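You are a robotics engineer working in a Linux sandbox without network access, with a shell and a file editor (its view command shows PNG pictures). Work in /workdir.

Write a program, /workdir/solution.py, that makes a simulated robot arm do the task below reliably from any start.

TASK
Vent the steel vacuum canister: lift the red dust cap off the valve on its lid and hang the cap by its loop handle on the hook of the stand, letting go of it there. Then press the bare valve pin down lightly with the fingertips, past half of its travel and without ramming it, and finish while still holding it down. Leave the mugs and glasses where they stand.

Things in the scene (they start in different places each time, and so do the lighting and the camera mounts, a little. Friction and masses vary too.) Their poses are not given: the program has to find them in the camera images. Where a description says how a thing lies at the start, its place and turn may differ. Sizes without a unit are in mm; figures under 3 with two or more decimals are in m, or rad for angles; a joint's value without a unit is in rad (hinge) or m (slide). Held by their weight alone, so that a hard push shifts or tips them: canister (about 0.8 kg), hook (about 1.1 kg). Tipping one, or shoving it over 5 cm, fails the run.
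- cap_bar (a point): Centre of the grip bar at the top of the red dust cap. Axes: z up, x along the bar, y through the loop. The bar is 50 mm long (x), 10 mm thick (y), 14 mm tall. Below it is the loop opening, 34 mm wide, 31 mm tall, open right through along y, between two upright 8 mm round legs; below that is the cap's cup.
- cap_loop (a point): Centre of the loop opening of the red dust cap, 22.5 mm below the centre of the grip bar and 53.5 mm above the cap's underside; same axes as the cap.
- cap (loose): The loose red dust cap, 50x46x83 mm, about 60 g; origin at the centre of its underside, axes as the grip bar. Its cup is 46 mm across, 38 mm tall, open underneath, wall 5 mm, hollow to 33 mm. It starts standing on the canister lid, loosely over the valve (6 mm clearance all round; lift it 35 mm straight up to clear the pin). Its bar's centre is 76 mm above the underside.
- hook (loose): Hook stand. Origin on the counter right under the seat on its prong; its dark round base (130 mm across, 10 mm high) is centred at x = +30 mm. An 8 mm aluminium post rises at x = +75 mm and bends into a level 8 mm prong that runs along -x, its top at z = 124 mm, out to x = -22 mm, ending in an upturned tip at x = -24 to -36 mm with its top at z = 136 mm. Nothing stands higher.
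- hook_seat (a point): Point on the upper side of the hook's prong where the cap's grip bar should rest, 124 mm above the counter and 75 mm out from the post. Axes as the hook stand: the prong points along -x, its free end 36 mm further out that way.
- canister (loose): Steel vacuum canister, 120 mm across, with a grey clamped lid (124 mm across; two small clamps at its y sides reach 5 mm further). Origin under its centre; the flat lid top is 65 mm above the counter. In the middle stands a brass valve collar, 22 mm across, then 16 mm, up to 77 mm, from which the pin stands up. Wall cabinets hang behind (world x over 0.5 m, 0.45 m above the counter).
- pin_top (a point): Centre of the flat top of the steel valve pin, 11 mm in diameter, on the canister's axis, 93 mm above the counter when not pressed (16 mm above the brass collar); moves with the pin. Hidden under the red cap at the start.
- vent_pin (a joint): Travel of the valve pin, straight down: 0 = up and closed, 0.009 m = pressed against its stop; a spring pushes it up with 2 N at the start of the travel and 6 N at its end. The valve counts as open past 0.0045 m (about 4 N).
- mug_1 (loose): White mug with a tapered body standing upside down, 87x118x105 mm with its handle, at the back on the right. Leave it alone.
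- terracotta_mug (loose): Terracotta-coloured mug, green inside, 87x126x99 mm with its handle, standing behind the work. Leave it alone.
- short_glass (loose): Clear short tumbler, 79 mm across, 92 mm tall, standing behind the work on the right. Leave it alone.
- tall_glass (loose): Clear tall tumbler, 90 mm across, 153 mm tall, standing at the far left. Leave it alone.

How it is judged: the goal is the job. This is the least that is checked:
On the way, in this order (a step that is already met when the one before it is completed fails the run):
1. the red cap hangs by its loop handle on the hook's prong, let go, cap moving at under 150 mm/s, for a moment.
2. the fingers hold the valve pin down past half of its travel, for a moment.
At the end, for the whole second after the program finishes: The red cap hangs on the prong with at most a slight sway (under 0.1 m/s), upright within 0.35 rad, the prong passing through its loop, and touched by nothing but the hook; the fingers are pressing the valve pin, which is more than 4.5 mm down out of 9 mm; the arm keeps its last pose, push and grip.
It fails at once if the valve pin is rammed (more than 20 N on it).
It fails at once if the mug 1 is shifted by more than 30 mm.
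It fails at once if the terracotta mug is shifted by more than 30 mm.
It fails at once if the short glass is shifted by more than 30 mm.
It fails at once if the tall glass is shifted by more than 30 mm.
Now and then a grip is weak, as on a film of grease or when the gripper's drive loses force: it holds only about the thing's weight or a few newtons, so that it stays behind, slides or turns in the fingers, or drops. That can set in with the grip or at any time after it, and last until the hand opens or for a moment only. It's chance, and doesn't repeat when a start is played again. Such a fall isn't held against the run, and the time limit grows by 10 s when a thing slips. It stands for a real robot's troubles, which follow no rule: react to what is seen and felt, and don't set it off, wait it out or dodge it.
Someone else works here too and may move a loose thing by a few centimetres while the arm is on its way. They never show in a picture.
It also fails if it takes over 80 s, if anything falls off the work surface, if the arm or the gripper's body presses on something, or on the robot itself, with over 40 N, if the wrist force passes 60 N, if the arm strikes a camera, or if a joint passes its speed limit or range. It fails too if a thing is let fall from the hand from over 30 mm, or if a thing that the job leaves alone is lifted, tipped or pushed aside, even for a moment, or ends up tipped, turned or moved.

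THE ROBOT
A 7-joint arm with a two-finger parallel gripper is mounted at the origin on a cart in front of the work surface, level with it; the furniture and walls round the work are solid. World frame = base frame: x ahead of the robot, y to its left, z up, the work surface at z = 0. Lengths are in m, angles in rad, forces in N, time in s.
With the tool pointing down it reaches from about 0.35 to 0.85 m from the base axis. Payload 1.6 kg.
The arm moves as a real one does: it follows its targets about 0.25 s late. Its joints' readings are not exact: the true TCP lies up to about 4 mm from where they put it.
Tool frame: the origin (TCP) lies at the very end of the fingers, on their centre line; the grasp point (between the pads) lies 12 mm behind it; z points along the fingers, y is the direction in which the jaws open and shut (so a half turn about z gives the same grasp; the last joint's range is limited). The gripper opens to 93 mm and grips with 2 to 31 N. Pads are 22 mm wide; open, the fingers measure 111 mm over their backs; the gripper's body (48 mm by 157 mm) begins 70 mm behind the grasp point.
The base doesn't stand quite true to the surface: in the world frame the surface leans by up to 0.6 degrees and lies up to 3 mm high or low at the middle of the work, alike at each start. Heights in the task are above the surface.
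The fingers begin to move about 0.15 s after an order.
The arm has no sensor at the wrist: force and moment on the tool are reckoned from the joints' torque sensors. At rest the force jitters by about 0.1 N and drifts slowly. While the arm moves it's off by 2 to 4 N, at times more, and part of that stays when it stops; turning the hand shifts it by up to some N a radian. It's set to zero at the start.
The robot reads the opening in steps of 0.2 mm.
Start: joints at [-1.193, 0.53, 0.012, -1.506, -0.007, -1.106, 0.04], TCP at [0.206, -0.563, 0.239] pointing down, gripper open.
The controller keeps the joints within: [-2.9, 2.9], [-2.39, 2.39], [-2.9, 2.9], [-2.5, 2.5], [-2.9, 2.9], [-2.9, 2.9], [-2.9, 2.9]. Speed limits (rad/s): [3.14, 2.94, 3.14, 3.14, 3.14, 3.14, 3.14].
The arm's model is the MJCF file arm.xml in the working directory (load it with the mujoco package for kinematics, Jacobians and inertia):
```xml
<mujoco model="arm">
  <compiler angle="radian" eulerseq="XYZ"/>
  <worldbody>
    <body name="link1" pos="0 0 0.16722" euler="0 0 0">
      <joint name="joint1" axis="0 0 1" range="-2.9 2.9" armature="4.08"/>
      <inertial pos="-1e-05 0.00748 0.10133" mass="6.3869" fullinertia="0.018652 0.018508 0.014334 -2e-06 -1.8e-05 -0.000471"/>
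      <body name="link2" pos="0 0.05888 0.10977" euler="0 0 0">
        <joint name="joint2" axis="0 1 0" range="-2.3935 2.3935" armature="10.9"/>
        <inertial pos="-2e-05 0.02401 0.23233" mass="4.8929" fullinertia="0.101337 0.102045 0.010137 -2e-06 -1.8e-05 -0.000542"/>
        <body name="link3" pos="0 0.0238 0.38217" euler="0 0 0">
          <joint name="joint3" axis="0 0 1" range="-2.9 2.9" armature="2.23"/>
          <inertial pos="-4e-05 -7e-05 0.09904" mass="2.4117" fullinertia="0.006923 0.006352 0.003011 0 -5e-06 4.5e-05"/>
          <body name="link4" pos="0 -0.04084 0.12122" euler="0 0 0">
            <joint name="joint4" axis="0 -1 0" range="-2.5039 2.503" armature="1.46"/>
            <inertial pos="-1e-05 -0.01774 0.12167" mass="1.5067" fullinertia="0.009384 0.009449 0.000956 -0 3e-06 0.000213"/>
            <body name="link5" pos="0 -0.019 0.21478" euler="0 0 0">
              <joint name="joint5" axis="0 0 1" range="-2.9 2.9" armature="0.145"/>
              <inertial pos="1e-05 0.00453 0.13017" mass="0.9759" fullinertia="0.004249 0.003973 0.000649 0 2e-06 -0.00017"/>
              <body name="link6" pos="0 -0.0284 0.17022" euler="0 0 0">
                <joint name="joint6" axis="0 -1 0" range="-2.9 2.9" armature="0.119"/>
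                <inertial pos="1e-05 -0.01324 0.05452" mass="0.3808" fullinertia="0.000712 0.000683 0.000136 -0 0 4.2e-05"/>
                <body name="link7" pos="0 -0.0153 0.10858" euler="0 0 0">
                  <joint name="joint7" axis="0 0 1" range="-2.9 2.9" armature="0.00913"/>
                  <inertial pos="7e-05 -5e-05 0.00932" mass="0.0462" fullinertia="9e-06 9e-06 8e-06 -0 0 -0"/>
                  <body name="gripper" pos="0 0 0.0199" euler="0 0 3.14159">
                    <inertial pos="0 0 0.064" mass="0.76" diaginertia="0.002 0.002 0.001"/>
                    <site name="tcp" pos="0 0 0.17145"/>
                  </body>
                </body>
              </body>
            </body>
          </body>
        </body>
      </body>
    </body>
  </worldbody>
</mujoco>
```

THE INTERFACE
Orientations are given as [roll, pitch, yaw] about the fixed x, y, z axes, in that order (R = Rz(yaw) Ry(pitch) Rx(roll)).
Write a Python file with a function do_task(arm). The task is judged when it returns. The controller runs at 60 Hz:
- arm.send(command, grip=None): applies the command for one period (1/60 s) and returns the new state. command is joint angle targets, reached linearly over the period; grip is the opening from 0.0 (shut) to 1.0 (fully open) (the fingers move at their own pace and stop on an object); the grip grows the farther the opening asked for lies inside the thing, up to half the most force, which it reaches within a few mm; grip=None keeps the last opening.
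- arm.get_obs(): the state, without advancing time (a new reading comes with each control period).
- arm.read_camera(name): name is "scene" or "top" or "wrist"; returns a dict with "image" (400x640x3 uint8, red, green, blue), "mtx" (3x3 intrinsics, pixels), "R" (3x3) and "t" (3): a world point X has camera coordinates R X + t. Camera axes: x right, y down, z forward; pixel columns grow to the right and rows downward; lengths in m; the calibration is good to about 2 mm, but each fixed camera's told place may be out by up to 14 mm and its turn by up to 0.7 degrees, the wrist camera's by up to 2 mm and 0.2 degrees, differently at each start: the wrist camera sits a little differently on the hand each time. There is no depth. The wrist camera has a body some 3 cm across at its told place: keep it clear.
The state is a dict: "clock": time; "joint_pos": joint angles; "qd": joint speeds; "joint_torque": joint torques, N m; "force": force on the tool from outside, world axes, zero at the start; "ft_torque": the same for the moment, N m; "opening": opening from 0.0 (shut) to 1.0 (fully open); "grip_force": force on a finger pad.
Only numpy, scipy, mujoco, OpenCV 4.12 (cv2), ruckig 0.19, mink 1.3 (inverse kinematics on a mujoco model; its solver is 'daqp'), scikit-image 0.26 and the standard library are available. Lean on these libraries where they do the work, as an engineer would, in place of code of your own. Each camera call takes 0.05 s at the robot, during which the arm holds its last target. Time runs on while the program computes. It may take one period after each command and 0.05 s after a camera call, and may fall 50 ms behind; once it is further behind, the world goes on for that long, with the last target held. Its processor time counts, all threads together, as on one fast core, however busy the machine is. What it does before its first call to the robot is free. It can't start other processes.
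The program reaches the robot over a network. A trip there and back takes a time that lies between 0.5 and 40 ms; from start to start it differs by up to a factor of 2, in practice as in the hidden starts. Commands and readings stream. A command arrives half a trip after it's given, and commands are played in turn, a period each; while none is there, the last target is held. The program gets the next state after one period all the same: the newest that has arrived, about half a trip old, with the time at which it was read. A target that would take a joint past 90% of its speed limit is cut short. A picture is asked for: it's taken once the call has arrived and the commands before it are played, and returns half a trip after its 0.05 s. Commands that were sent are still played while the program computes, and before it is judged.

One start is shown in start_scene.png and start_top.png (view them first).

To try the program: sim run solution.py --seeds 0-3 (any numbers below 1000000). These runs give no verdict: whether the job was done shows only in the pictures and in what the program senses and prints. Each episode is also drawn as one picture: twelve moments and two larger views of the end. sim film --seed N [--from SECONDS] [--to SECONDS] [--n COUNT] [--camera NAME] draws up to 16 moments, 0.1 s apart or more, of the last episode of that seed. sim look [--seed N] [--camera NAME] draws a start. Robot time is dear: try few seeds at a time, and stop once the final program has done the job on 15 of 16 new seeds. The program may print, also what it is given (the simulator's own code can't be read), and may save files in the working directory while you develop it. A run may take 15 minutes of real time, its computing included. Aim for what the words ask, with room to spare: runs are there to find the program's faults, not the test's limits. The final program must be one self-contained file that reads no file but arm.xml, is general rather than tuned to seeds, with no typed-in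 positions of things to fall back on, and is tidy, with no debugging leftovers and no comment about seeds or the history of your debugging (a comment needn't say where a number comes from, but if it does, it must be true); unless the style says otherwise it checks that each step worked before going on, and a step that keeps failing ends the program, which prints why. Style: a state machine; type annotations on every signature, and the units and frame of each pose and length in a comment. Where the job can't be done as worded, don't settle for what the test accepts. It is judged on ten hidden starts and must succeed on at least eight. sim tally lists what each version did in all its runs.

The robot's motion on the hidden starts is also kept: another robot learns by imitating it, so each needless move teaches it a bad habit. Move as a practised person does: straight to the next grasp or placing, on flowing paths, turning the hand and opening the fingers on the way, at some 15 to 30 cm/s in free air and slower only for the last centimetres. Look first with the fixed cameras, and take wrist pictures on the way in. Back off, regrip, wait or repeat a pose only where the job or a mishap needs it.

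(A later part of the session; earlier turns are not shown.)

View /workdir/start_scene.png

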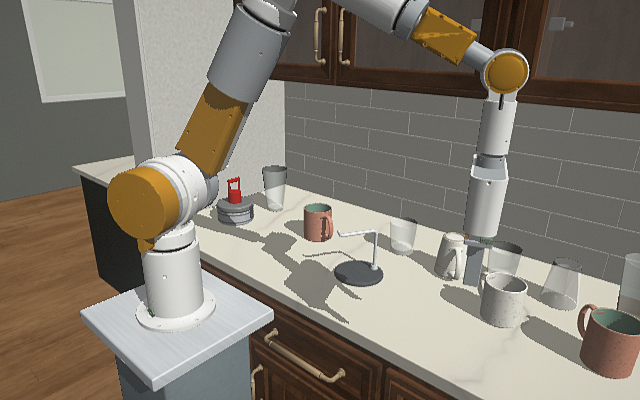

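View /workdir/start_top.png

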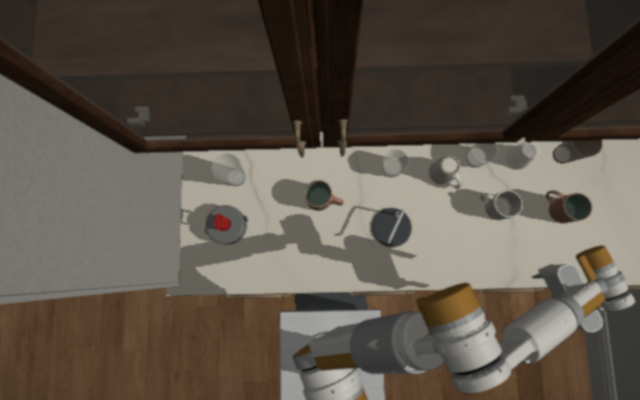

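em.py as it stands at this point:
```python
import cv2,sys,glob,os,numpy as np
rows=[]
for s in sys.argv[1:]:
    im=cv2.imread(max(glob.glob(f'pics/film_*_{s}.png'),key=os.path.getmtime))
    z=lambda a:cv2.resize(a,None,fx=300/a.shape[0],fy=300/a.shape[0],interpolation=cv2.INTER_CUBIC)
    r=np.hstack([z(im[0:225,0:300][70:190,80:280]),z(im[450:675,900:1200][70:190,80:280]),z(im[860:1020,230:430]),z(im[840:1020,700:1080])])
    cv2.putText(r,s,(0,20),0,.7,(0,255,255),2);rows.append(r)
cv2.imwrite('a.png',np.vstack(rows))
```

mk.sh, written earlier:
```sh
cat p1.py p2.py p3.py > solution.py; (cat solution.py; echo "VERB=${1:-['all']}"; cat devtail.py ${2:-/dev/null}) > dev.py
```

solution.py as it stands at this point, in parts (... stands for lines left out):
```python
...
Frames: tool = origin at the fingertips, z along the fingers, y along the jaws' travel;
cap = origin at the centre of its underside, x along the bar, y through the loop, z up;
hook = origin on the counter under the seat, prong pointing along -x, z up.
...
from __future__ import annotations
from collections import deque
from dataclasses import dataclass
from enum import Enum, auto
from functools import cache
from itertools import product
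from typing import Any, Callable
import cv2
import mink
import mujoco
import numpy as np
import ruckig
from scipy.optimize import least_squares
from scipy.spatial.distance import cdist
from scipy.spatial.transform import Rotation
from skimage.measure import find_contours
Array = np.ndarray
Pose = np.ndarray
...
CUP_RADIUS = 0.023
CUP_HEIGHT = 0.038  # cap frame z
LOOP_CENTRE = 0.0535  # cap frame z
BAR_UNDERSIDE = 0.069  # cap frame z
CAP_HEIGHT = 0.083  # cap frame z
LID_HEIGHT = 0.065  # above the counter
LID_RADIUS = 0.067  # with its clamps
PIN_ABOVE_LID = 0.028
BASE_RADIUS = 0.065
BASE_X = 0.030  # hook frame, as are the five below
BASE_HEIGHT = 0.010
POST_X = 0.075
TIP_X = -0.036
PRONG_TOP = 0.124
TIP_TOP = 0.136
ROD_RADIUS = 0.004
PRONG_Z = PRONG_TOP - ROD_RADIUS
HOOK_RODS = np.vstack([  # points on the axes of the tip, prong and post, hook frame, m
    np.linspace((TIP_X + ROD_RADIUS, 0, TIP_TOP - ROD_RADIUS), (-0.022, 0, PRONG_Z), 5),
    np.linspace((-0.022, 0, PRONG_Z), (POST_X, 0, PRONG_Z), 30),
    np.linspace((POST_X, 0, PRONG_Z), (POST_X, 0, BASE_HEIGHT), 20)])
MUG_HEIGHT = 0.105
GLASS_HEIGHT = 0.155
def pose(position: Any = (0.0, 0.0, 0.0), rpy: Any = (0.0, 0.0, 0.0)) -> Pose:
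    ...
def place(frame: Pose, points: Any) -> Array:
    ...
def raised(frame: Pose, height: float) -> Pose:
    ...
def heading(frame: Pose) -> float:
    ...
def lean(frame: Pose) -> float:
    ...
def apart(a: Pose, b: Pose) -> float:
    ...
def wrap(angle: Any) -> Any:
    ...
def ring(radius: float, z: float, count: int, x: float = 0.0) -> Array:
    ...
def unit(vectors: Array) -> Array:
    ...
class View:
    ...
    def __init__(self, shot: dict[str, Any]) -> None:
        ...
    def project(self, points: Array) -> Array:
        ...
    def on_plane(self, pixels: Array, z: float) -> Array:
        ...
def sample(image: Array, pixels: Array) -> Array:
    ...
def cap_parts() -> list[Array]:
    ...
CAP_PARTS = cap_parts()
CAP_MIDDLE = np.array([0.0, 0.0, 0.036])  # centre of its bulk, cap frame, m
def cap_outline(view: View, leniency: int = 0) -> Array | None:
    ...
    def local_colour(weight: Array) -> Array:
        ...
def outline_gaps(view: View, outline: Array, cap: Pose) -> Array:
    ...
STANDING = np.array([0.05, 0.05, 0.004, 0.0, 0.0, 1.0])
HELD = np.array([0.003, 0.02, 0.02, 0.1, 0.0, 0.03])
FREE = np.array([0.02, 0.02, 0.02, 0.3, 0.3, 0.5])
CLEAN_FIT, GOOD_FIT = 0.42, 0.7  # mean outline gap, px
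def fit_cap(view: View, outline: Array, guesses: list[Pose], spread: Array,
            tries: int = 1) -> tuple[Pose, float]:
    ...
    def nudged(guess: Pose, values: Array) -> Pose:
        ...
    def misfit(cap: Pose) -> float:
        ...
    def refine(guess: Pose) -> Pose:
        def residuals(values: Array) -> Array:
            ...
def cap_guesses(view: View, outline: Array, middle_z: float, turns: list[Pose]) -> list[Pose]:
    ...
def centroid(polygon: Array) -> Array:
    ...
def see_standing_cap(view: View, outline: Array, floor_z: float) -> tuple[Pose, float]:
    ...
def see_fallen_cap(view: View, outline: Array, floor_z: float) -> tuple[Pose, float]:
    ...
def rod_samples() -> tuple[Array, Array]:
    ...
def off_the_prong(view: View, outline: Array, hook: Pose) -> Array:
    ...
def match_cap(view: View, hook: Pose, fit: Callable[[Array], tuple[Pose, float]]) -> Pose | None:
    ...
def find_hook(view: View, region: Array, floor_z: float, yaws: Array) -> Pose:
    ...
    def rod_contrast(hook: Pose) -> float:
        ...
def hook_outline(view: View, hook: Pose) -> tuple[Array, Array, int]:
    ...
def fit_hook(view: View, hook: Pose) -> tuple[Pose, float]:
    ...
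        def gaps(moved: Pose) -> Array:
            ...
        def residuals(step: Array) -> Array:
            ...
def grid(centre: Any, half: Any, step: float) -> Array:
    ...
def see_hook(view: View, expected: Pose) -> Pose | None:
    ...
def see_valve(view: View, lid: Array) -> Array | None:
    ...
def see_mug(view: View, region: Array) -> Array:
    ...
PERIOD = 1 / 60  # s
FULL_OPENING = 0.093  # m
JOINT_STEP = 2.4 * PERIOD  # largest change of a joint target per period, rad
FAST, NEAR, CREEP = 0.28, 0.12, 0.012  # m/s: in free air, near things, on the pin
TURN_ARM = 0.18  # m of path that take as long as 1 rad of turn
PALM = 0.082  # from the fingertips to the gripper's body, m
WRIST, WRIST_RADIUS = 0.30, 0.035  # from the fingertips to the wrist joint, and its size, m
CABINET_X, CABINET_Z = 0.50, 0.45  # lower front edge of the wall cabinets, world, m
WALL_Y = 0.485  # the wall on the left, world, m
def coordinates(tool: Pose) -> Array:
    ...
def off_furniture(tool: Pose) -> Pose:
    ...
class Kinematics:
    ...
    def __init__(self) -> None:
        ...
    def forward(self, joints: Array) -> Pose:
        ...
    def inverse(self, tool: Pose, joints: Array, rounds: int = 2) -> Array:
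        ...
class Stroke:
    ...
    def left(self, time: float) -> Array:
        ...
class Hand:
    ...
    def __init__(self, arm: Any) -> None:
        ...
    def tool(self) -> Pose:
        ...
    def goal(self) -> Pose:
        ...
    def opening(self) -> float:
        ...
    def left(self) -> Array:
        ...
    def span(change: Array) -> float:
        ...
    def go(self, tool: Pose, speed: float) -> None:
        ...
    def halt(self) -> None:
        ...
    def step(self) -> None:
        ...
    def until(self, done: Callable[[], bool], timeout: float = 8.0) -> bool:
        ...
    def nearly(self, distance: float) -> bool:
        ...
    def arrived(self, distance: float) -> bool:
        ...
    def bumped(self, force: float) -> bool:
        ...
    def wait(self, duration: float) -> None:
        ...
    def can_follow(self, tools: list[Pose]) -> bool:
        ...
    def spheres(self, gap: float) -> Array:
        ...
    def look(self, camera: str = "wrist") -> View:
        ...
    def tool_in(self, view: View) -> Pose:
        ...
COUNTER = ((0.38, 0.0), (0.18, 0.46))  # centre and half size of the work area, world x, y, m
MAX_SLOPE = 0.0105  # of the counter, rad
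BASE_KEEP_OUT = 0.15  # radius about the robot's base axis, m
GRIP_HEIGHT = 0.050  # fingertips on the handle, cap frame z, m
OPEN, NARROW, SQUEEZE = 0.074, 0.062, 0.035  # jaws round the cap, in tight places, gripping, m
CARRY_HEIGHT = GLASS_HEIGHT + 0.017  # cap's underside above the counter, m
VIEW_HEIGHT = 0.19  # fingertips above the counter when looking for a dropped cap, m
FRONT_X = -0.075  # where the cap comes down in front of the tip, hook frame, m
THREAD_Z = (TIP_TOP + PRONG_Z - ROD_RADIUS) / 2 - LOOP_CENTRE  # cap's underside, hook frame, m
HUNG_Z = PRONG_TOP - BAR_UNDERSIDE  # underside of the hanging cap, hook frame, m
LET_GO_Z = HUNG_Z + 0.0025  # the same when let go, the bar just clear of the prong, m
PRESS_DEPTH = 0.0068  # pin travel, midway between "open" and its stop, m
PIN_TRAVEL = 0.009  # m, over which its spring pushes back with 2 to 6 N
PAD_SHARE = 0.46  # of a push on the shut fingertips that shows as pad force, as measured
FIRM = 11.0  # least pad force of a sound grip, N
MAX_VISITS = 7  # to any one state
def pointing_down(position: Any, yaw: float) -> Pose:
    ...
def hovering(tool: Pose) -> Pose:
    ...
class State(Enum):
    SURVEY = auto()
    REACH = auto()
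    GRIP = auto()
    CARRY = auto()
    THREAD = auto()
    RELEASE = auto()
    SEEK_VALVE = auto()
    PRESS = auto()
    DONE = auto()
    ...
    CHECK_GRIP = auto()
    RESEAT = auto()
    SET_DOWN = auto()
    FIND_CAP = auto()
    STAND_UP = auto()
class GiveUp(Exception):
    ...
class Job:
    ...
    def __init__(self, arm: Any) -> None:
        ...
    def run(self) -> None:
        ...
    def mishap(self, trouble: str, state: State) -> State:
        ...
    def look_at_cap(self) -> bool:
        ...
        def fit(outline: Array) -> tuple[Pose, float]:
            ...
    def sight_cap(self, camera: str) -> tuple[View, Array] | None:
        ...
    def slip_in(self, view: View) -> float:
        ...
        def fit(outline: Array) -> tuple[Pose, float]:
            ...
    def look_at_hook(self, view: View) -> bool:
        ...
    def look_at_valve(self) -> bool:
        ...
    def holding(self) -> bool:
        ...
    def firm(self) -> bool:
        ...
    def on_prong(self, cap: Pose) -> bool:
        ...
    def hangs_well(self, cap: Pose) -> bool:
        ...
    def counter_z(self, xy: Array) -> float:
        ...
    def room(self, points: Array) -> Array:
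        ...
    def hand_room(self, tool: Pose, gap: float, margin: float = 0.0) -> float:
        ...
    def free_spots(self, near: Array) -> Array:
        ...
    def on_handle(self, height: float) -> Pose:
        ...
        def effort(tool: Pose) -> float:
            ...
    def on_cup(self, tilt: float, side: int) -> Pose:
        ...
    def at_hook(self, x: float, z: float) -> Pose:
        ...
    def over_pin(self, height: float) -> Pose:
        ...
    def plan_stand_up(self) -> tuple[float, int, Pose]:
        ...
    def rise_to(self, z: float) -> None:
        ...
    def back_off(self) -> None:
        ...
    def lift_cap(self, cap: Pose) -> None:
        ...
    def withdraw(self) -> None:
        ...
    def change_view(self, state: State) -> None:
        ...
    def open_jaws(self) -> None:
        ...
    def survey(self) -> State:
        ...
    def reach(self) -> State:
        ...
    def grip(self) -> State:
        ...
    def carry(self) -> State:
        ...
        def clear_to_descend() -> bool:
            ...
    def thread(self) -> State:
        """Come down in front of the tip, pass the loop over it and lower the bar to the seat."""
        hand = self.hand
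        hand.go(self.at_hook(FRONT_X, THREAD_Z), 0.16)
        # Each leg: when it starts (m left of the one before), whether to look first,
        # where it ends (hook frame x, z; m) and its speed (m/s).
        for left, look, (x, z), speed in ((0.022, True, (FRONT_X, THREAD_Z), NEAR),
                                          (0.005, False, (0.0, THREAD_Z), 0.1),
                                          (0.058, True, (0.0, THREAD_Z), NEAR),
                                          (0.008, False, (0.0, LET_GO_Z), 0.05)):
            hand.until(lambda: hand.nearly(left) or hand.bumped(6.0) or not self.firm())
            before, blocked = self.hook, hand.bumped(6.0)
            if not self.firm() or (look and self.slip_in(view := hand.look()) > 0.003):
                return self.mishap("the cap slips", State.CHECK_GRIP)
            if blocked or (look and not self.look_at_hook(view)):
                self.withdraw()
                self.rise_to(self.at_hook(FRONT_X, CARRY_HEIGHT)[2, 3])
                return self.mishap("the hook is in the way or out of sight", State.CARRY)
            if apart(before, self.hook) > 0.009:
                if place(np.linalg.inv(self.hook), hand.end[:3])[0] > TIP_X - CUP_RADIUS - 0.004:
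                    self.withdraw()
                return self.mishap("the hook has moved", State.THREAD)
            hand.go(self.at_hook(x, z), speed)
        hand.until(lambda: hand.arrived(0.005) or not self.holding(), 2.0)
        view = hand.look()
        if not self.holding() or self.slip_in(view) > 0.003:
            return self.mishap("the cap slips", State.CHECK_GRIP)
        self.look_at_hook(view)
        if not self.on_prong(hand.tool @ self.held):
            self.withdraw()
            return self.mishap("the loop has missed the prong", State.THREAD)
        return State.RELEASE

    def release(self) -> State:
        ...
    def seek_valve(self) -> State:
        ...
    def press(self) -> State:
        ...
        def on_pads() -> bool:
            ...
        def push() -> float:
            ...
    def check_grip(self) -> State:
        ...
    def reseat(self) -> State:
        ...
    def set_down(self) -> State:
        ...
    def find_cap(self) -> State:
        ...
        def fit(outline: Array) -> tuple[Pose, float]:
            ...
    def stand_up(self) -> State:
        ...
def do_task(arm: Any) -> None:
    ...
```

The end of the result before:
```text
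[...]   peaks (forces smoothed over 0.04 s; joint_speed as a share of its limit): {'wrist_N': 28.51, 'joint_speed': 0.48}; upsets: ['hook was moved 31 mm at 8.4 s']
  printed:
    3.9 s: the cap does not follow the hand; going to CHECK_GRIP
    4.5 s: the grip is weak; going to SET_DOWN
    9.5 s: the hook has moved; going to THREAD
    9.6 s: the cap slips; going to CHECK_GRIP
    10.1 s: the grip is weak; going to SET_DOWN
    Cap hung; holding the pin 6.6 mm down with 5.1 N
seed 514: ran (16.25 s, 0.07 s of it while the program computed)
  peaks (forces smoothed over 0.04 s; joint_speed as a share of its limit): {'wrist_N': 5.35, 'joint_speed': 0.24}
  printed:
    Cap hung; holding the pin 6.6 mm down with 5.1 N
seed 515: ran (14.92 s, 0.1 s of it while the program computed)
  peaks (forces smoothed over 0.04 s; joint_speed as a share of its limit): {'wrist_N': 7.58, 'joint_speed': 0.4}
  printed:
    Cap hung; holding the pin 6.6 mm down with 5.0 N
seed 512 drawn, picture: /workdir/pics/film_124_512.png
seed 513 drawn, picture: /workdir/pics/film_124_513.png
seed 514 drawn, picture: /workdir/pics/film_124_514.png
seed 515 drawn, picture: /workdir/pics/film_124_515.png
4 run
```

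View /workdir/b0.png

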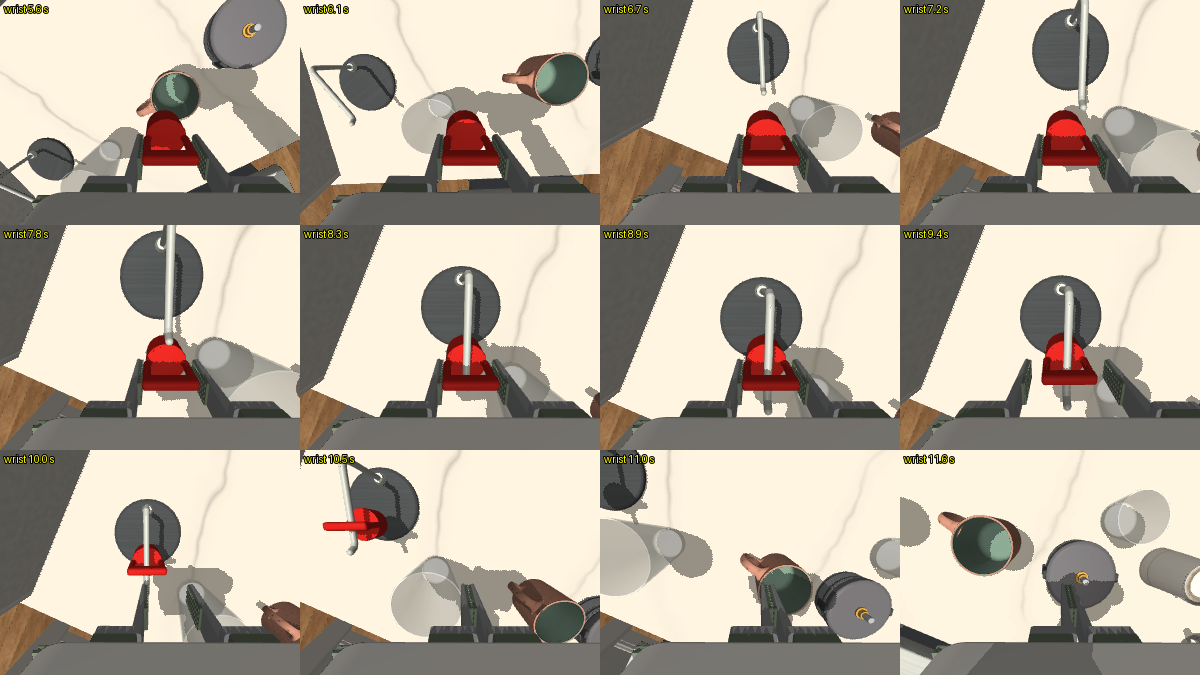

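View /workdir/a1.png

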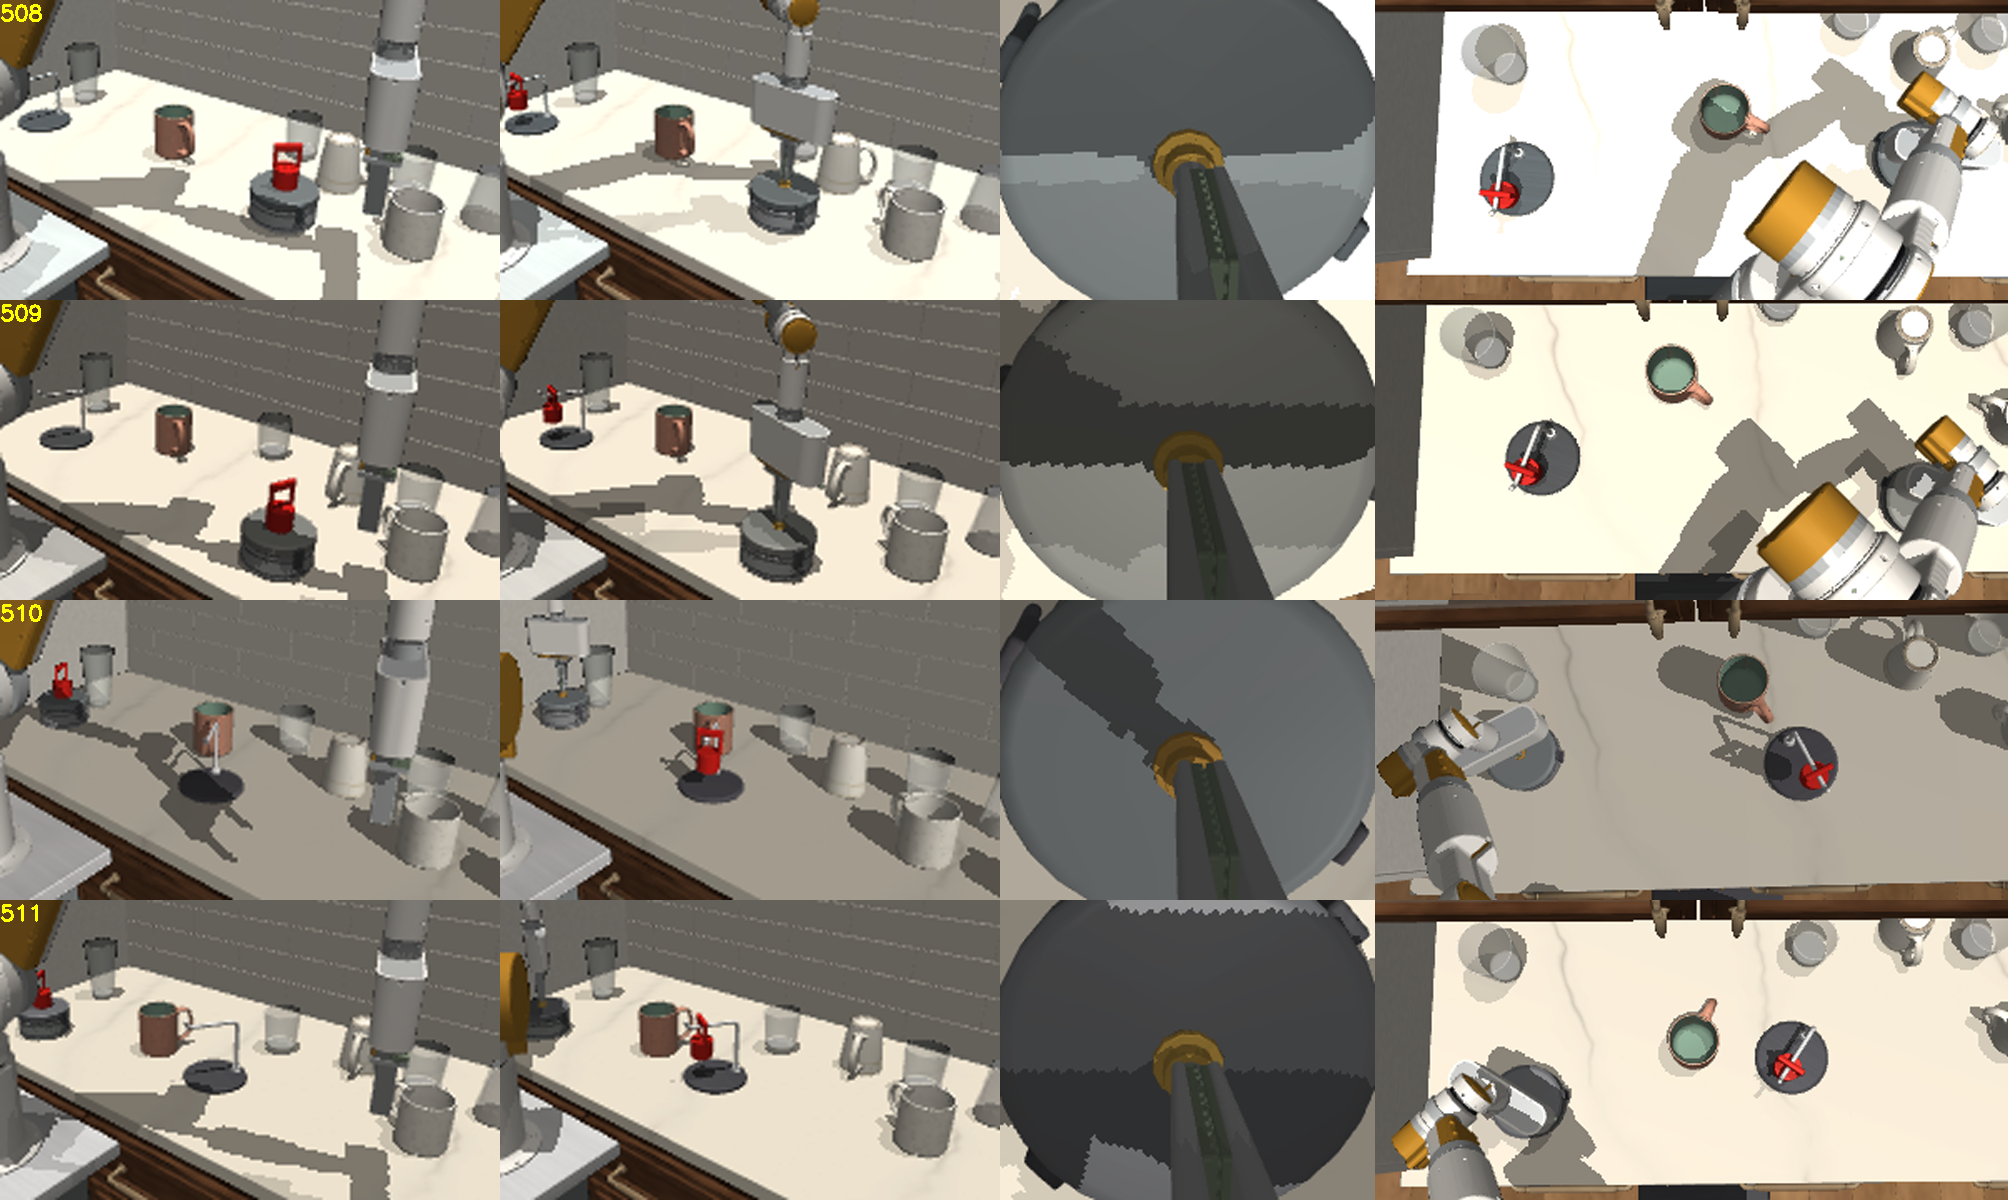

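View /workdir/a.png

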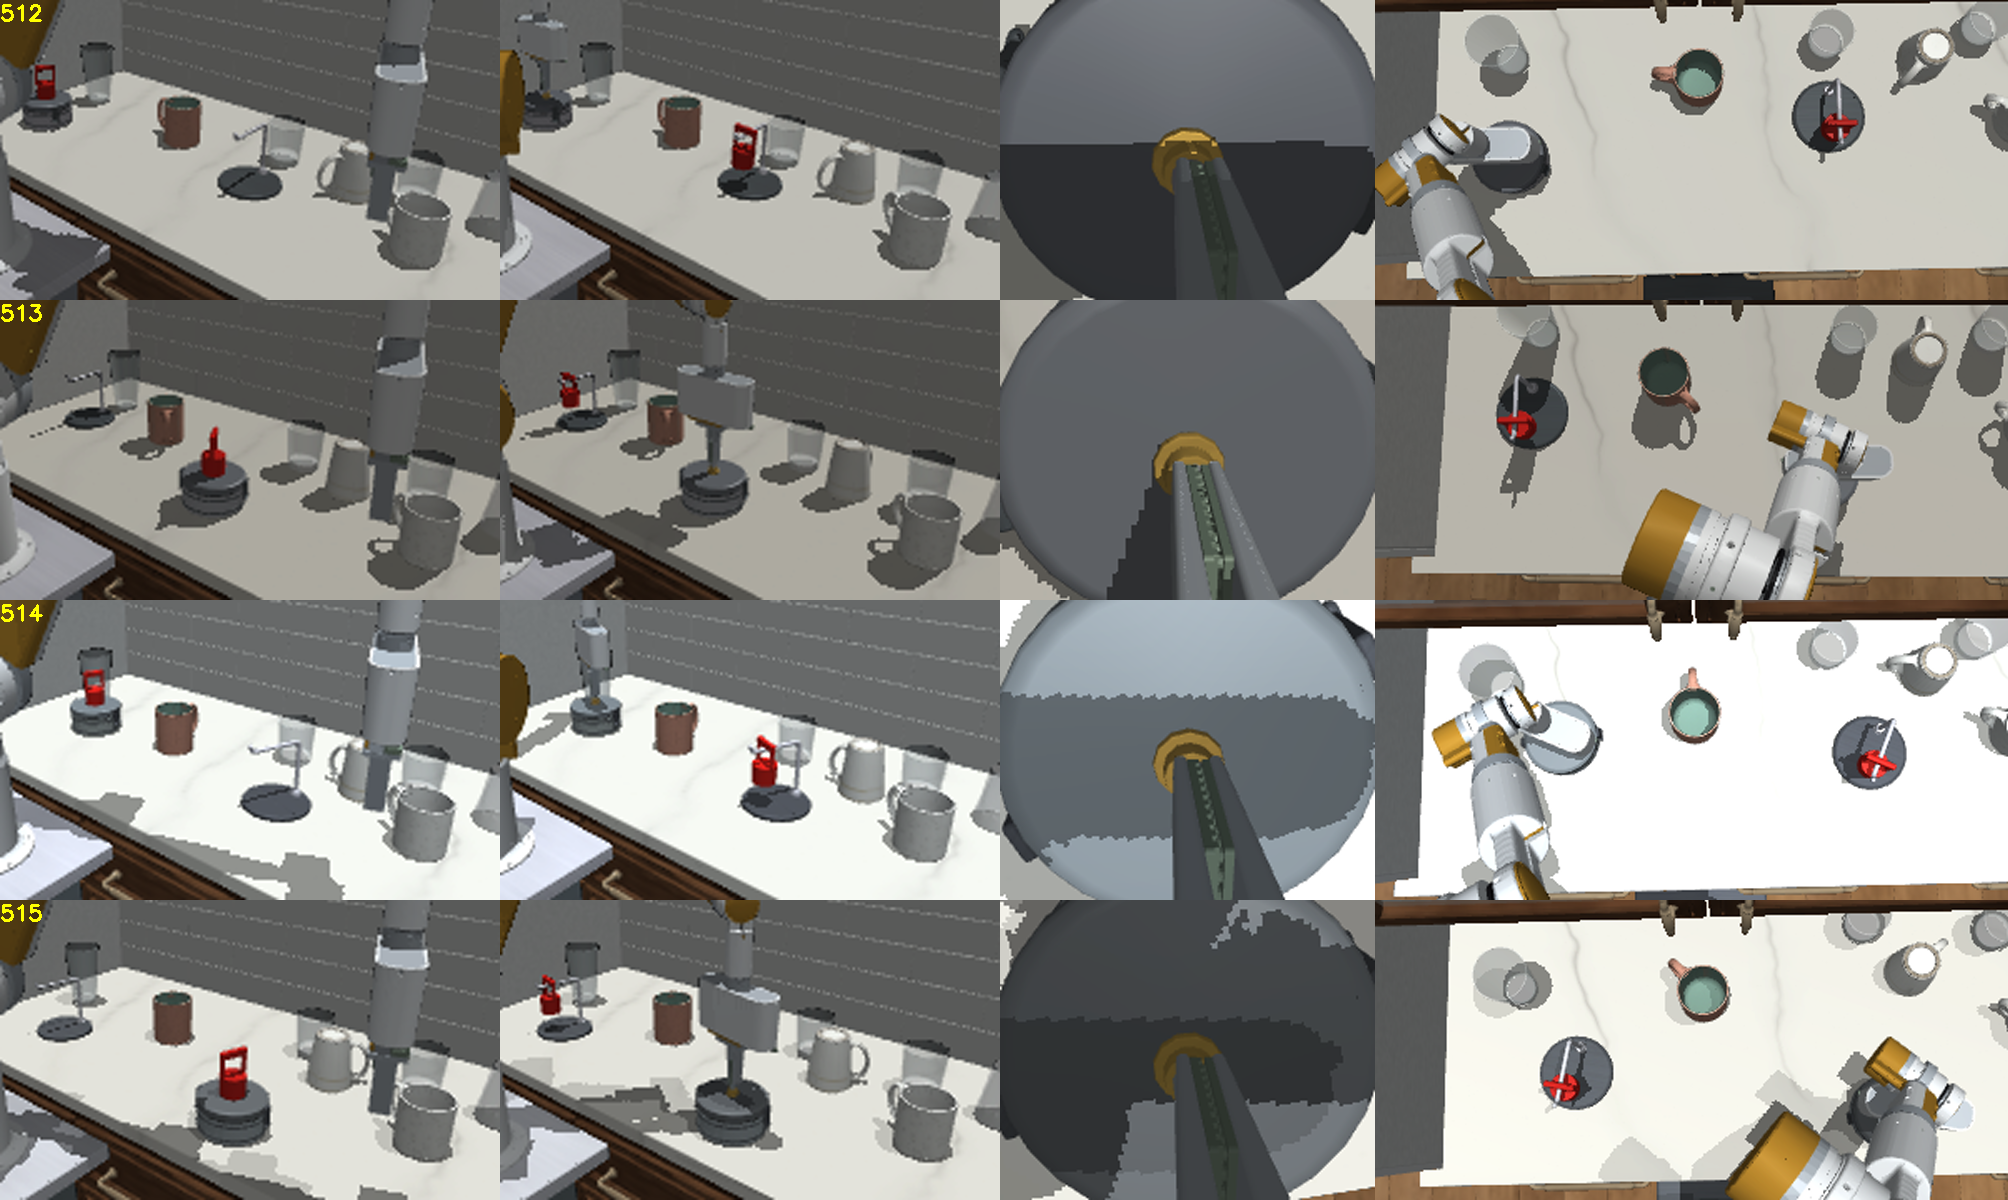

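```bash
cd /workdir && cp $(sim film --seed 508 --from 6.8 --to 8.2 --n 8 --camera wrist | sed 's/picture: //') b0.png
```

View /workdir/b0.png

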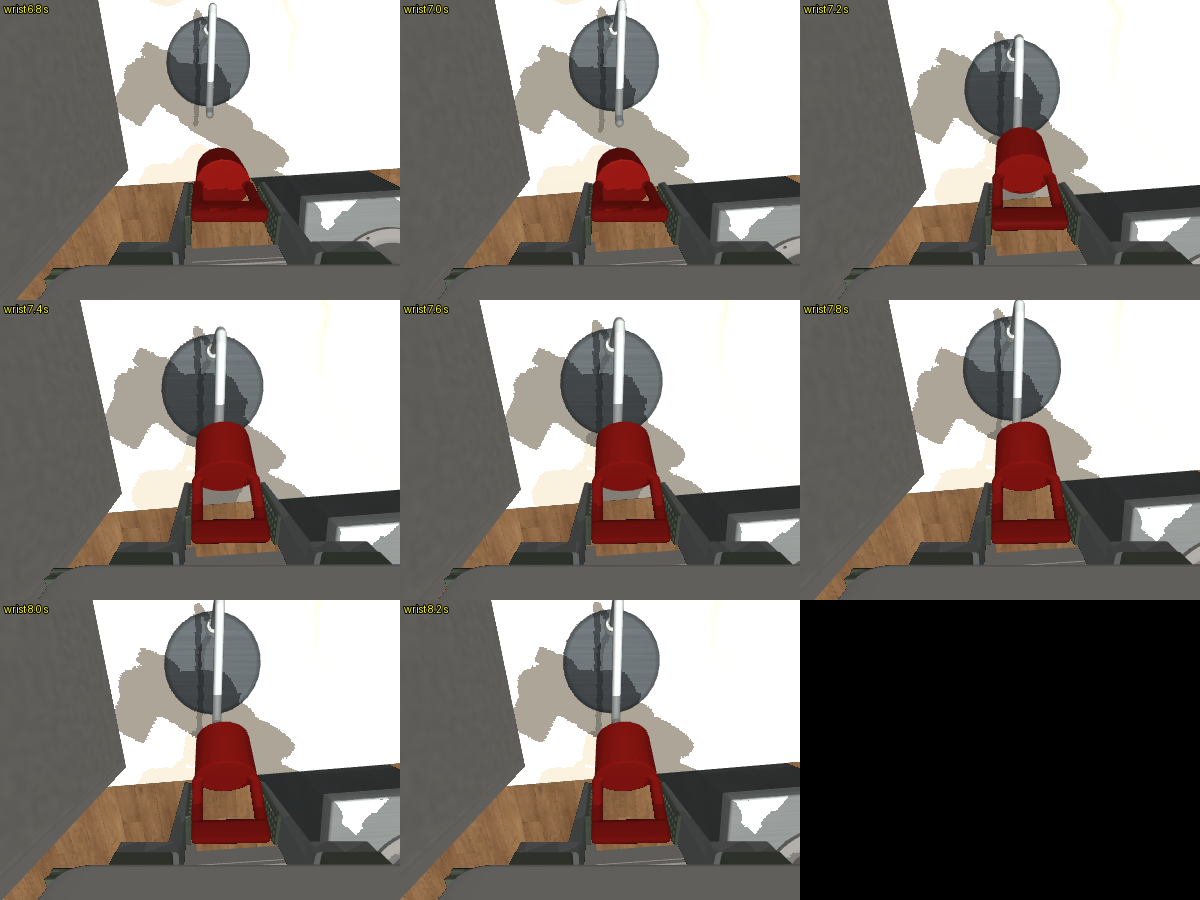

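```bash
cd /workdir && cp solution.py v16.py && python - <<'E'
s=open('p3.py').read()
def r(a,b):
    global s
    assert a in s,a
    s=s.replace(a,b)
r("FRONT_X = -0.075  # where the cap comes down in front of the tip, hook frame, m",
  "# Where the cap comes down: clear of the tip even if the hook is nudged then. Hook frame, m.\nFRONT_X = TIP_X - CUP_RADIUS - 0.038")
r('''        hand.go(self.at_hook(FRONT_X, THREAD_Z), 0.16)
''','''
        def along_prong() -> float:
            """Hook frame x (m) at which the strokes end."""
            return float(place(np.linalg.inv(self.hook), hand.end[:3])[0])

        front = np.clip(along_prong(), FRONT_X, TIP_X - CUP_RADIUS - 0.012)  # hook frame x, m
        hand.go(self.at_hook(front, THREAD_Z), 0.16)
''')
r('''((0.022, True, (FRONT_X, THREAD_Z), NEAR),
                                          (0.005, False, (0.0, THREAD_Z), 0.1),
                                          (0.058, True, (0.0, THREAD_Z), NEAR),''','''((0.022, True, (front, THREAD_Z), NEAR),
                                          (0.008, False, (0.0, THREAD_Z), NEAR),
                                          (0.085, True, (0.0, THREAD_Z), NEAR),
                                          (0.055, True, (0.0, THREAD_Z), NEAR),''')
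r("if place(np.linalg.inv(self.hook), hand.end[:3])[0] > TIP_X - CUP_RADIUS - 0.004:","if along_prong() > TIP_X - CUP_RADIUS - 0.002:")
open('p3.py','w').write(s)
E
sh mk.sh "['carry','thread']"; awk 'length>100' solution.py; sim run dev.py --seeds 508,513,502,338,506; python em.py 508 513 502 338 506
```

View /workdir/a.png

```text
seed 508: ran (16.72 s, 0.21 s of it while the program computed)
  peaks (forces smoothed over 0.04 s; joint_speed as a share of its limit): {'wrist_N': 4.8, 'joint_speed': 0.37}; upsets: ['hook was moved 34 mm at 7.1 s']
  printed:
    id bbb17b
    6.45 carry end tool [277.6 269.8 222.6] cap [ 412.9 -343.6   68.4] 2.273/0.000 held [-0.8  1.8 50.5] -1.561/3.136 hook [373.9 335.5  -0.6] -0.109/0.000 lid [ 412.9 -343.6   68.4] pad 15.5
    8.0 s: the hook has moved; going to THREAD
    8.01 thread end tool [284.2 345.3 121.8] cap [ 412.9 -343.6   68.4] 2.273/0.000 held [-0.7  1.8 50.5] -1.561/3.138 hook [341.4 343.7  -2.1] -0.099/0.000 lid [ 412.9 -343.6   68.4] pad 15.5
    9.59 thread end tool [341.6 345.9 108.4] cap [ 412.9 -343.6   68.4] 2.273/0.000 held [-0.5  1.8 50.3] -1.561/3.138 hook [342.2 344.1  -1.2] -0.100/0.000 lid [ 412.9 -343.6   68.4] pad 15.5
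    Cap hung; holding the pin 6.6 mm down with 5.0 N
seed 513: ran (15.12 s, 0.23 s of it while the program computed)
  peaks (forces smoothed over 0.04 s; joint_speed as a share of its limit): {'wrist_N': 4.82, 'joint_speed': 0.23}; upsets: ['hook was moved 31 mm at 6.6 s']
  printed:
    id f000bc
    6.30 carry end tool [397.7 238.5 222.4] cap [ 383.2 -183.8   69.2] 0.487/0.000 held [-0.2  0.3 50.9] -1.590/3.141 hook [482.2 323.4   2.9] -0.002/0.000 lid [ 383.2 -183.8   69.2] pad 15.5
    7.0 s: the hook has moved; going to THREAD
    7.02 thread end tool [386.2 322.9 171.8] cap [ 383.2 -183.8   69.2] 0.487/0.000 held [-0.2  0.4 50.8] -1.581/3.141 hook [450.1 326.5   2.1] 0.005/0.000 lid [ 383.2 -183.8   69.2] pad 15.5
    8.43 thread end tool [450.5 326.9 111.2] cap [ 383.2 -183.8   69.2] 0.487/0.000 held [-0.1  0.4 51.1] -1.578/3.137 hook [452.  326.6  -0.6] 0.003/0.000 lid [ 383.2 -183.8   69.2] pad 15.5
    Cap hung; holding the pin 6.6 mm down with 5.1 N
seed 502: ran (16.23 s, 0.25 s of it while the program computed)
  peaks (forces smoothed over 0.04 s; joint_speed as a share of its limit): {'wrist_N': 5.47, 'joint_speed': 0.22}; upsets: ['hook was moved 20 mm at 7.2 s']
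  printed:
    id 5d6d21
    4.8 s: the cap slips; going to CHECK_GRIP
    4.83 carry end tool [ 497.5 -185.1  209.7] cap [ 497.7 -187.8   66.6] 0.298/0.000 held [-0.3  0.8 51.5] -1.577/3.139 hook [466.5 333.2   0. ] 0.500/0.000 lid [ 497.7 -187.8   66.6] pad 9.4
    7.19 carry end tool [401.3 202.4 225.3] cap [ 497.7 -187.8   66.6] 0.298/0.000 held [ 1.1  0.8 54.4] -1.569/3.120 hook [459.3 334.5  -1.1] 0.494/0.000 lid [ 497.7 -187.8   66.6] pad 15.5
    7.9 s: the hook has moved; going to THREAD
    7.91 thread end tool [373.8 288.5 171.5] cap [ 497.7 -187.8   66.6] 0.298/0.000 held [ 1.1  0.8 54.2] -1.568/3.122 hook [459.4 314.1  -3.2] 0.516/0.000 lid [ 497.7 -187.8   66.6] pad 15.5
    9.57 thread end tool [458.8 314.8 110.9] cap [ 497.7 -187.8   66.6] 0.298/0.000 held [ 1.3  0.7 54. ] -1.569/3.121 hook [460.1 315.5  -2.7] 0.515/0.000 lid [ 497.7 -187.8   66.6] pad 15.5
    Cap hung; holding the pin 6.6 mm down with 5.0 N
seed 338: ran (16.01 s, 0.21 s of it while the program computed)
  peaks (forces smoothed over 0.04 s; joint_speed as a share of its limit): {'wrist_N': 6.43, 'joint_speed': 0.3}
  printed:
    id 4cccff
    7.01 carry end tool [310.3 413.9 220.7] cap [ 397.1 -217.1   67.3] -0.096/0.000 held [-0.2  0.7 51. ] -1.576/3.137 hook [396.1 372.5  -5.2] -0.530/0.000 lid [ 397.1 -217.1   67.3] pad 15.5
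    9.27 thread end tool [398.7 371.5 108.5] cap [ 397.1 -217.1   67.3] -0.096/0.000 held [ 0.2  0.7 51.2] -1.582/3.130 hook [397.7 371.1  -2.6] -0.530/0.000 lid [ 397.1 -217.1   67.3] pad 15.5
    Cap hung; holding the pin 6.6 mm down with 5.1 N
seed 506: ran (17.42 s, 0.23 s of it while the program computed)
  peaks (forces smoothed over 0.04 s; joint_speed as a share of its limit): {'wrist_N': 6.1, 'joint_speed': 0.31}; upsets: ['hook was moved 34 mm at 8.3 s']
  printed:
    id eb6497
    7.87 carry end tool [ 283.  -103.5  223.8] cap [385.7 325.4  67.1] 0.709/0.000 held [-0.4 -0.3 51.4] 1.568/3.140 hook [ 364.8 -216.4    3.2] -0.326/0.000 lid [385.7 325.4  67.1] pad 15.5
    8.6 s: the hook has moved; going to THREAD
    8.58 thread end tool [ 274.4 -185.7  174. ] cap [385.7 325.4  67.1] 0.709/0.000 held [-0.5 -0.3 51.6] 1.570/3.140 hook [ 349.4 -246.     4.9] -0.353/0.000 lid [385.7 325.4  67.1] pad 15.5
    10.43 thread end tool [ 349.9 -246.5  115.6] cap [385.7 325.4  67.1] 0.709/0.000 held [-0.3 -0.2 51.6] 1.573/3.138 hook [ 350.3 -245.3    4. ] -0.345/0.000 lid [385.7 325.4  67.1] pad 15.5
    Cap hung; holding the pin 6.6 mm down with 5.1 N
seed 338 drawn, picture: /workdir/pics/film_129_338.png
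seed 502 drawn, picture: /workdir/pics/film_129_502.png
seed 506 drawn, picture: /workdir/pics/film_129_506.png
seed 508 drawn, picture: /workdir/pics/film_129_508.png
seed 513 drawn, picture: /workdir/pics/film_129_513.png
5 run
```

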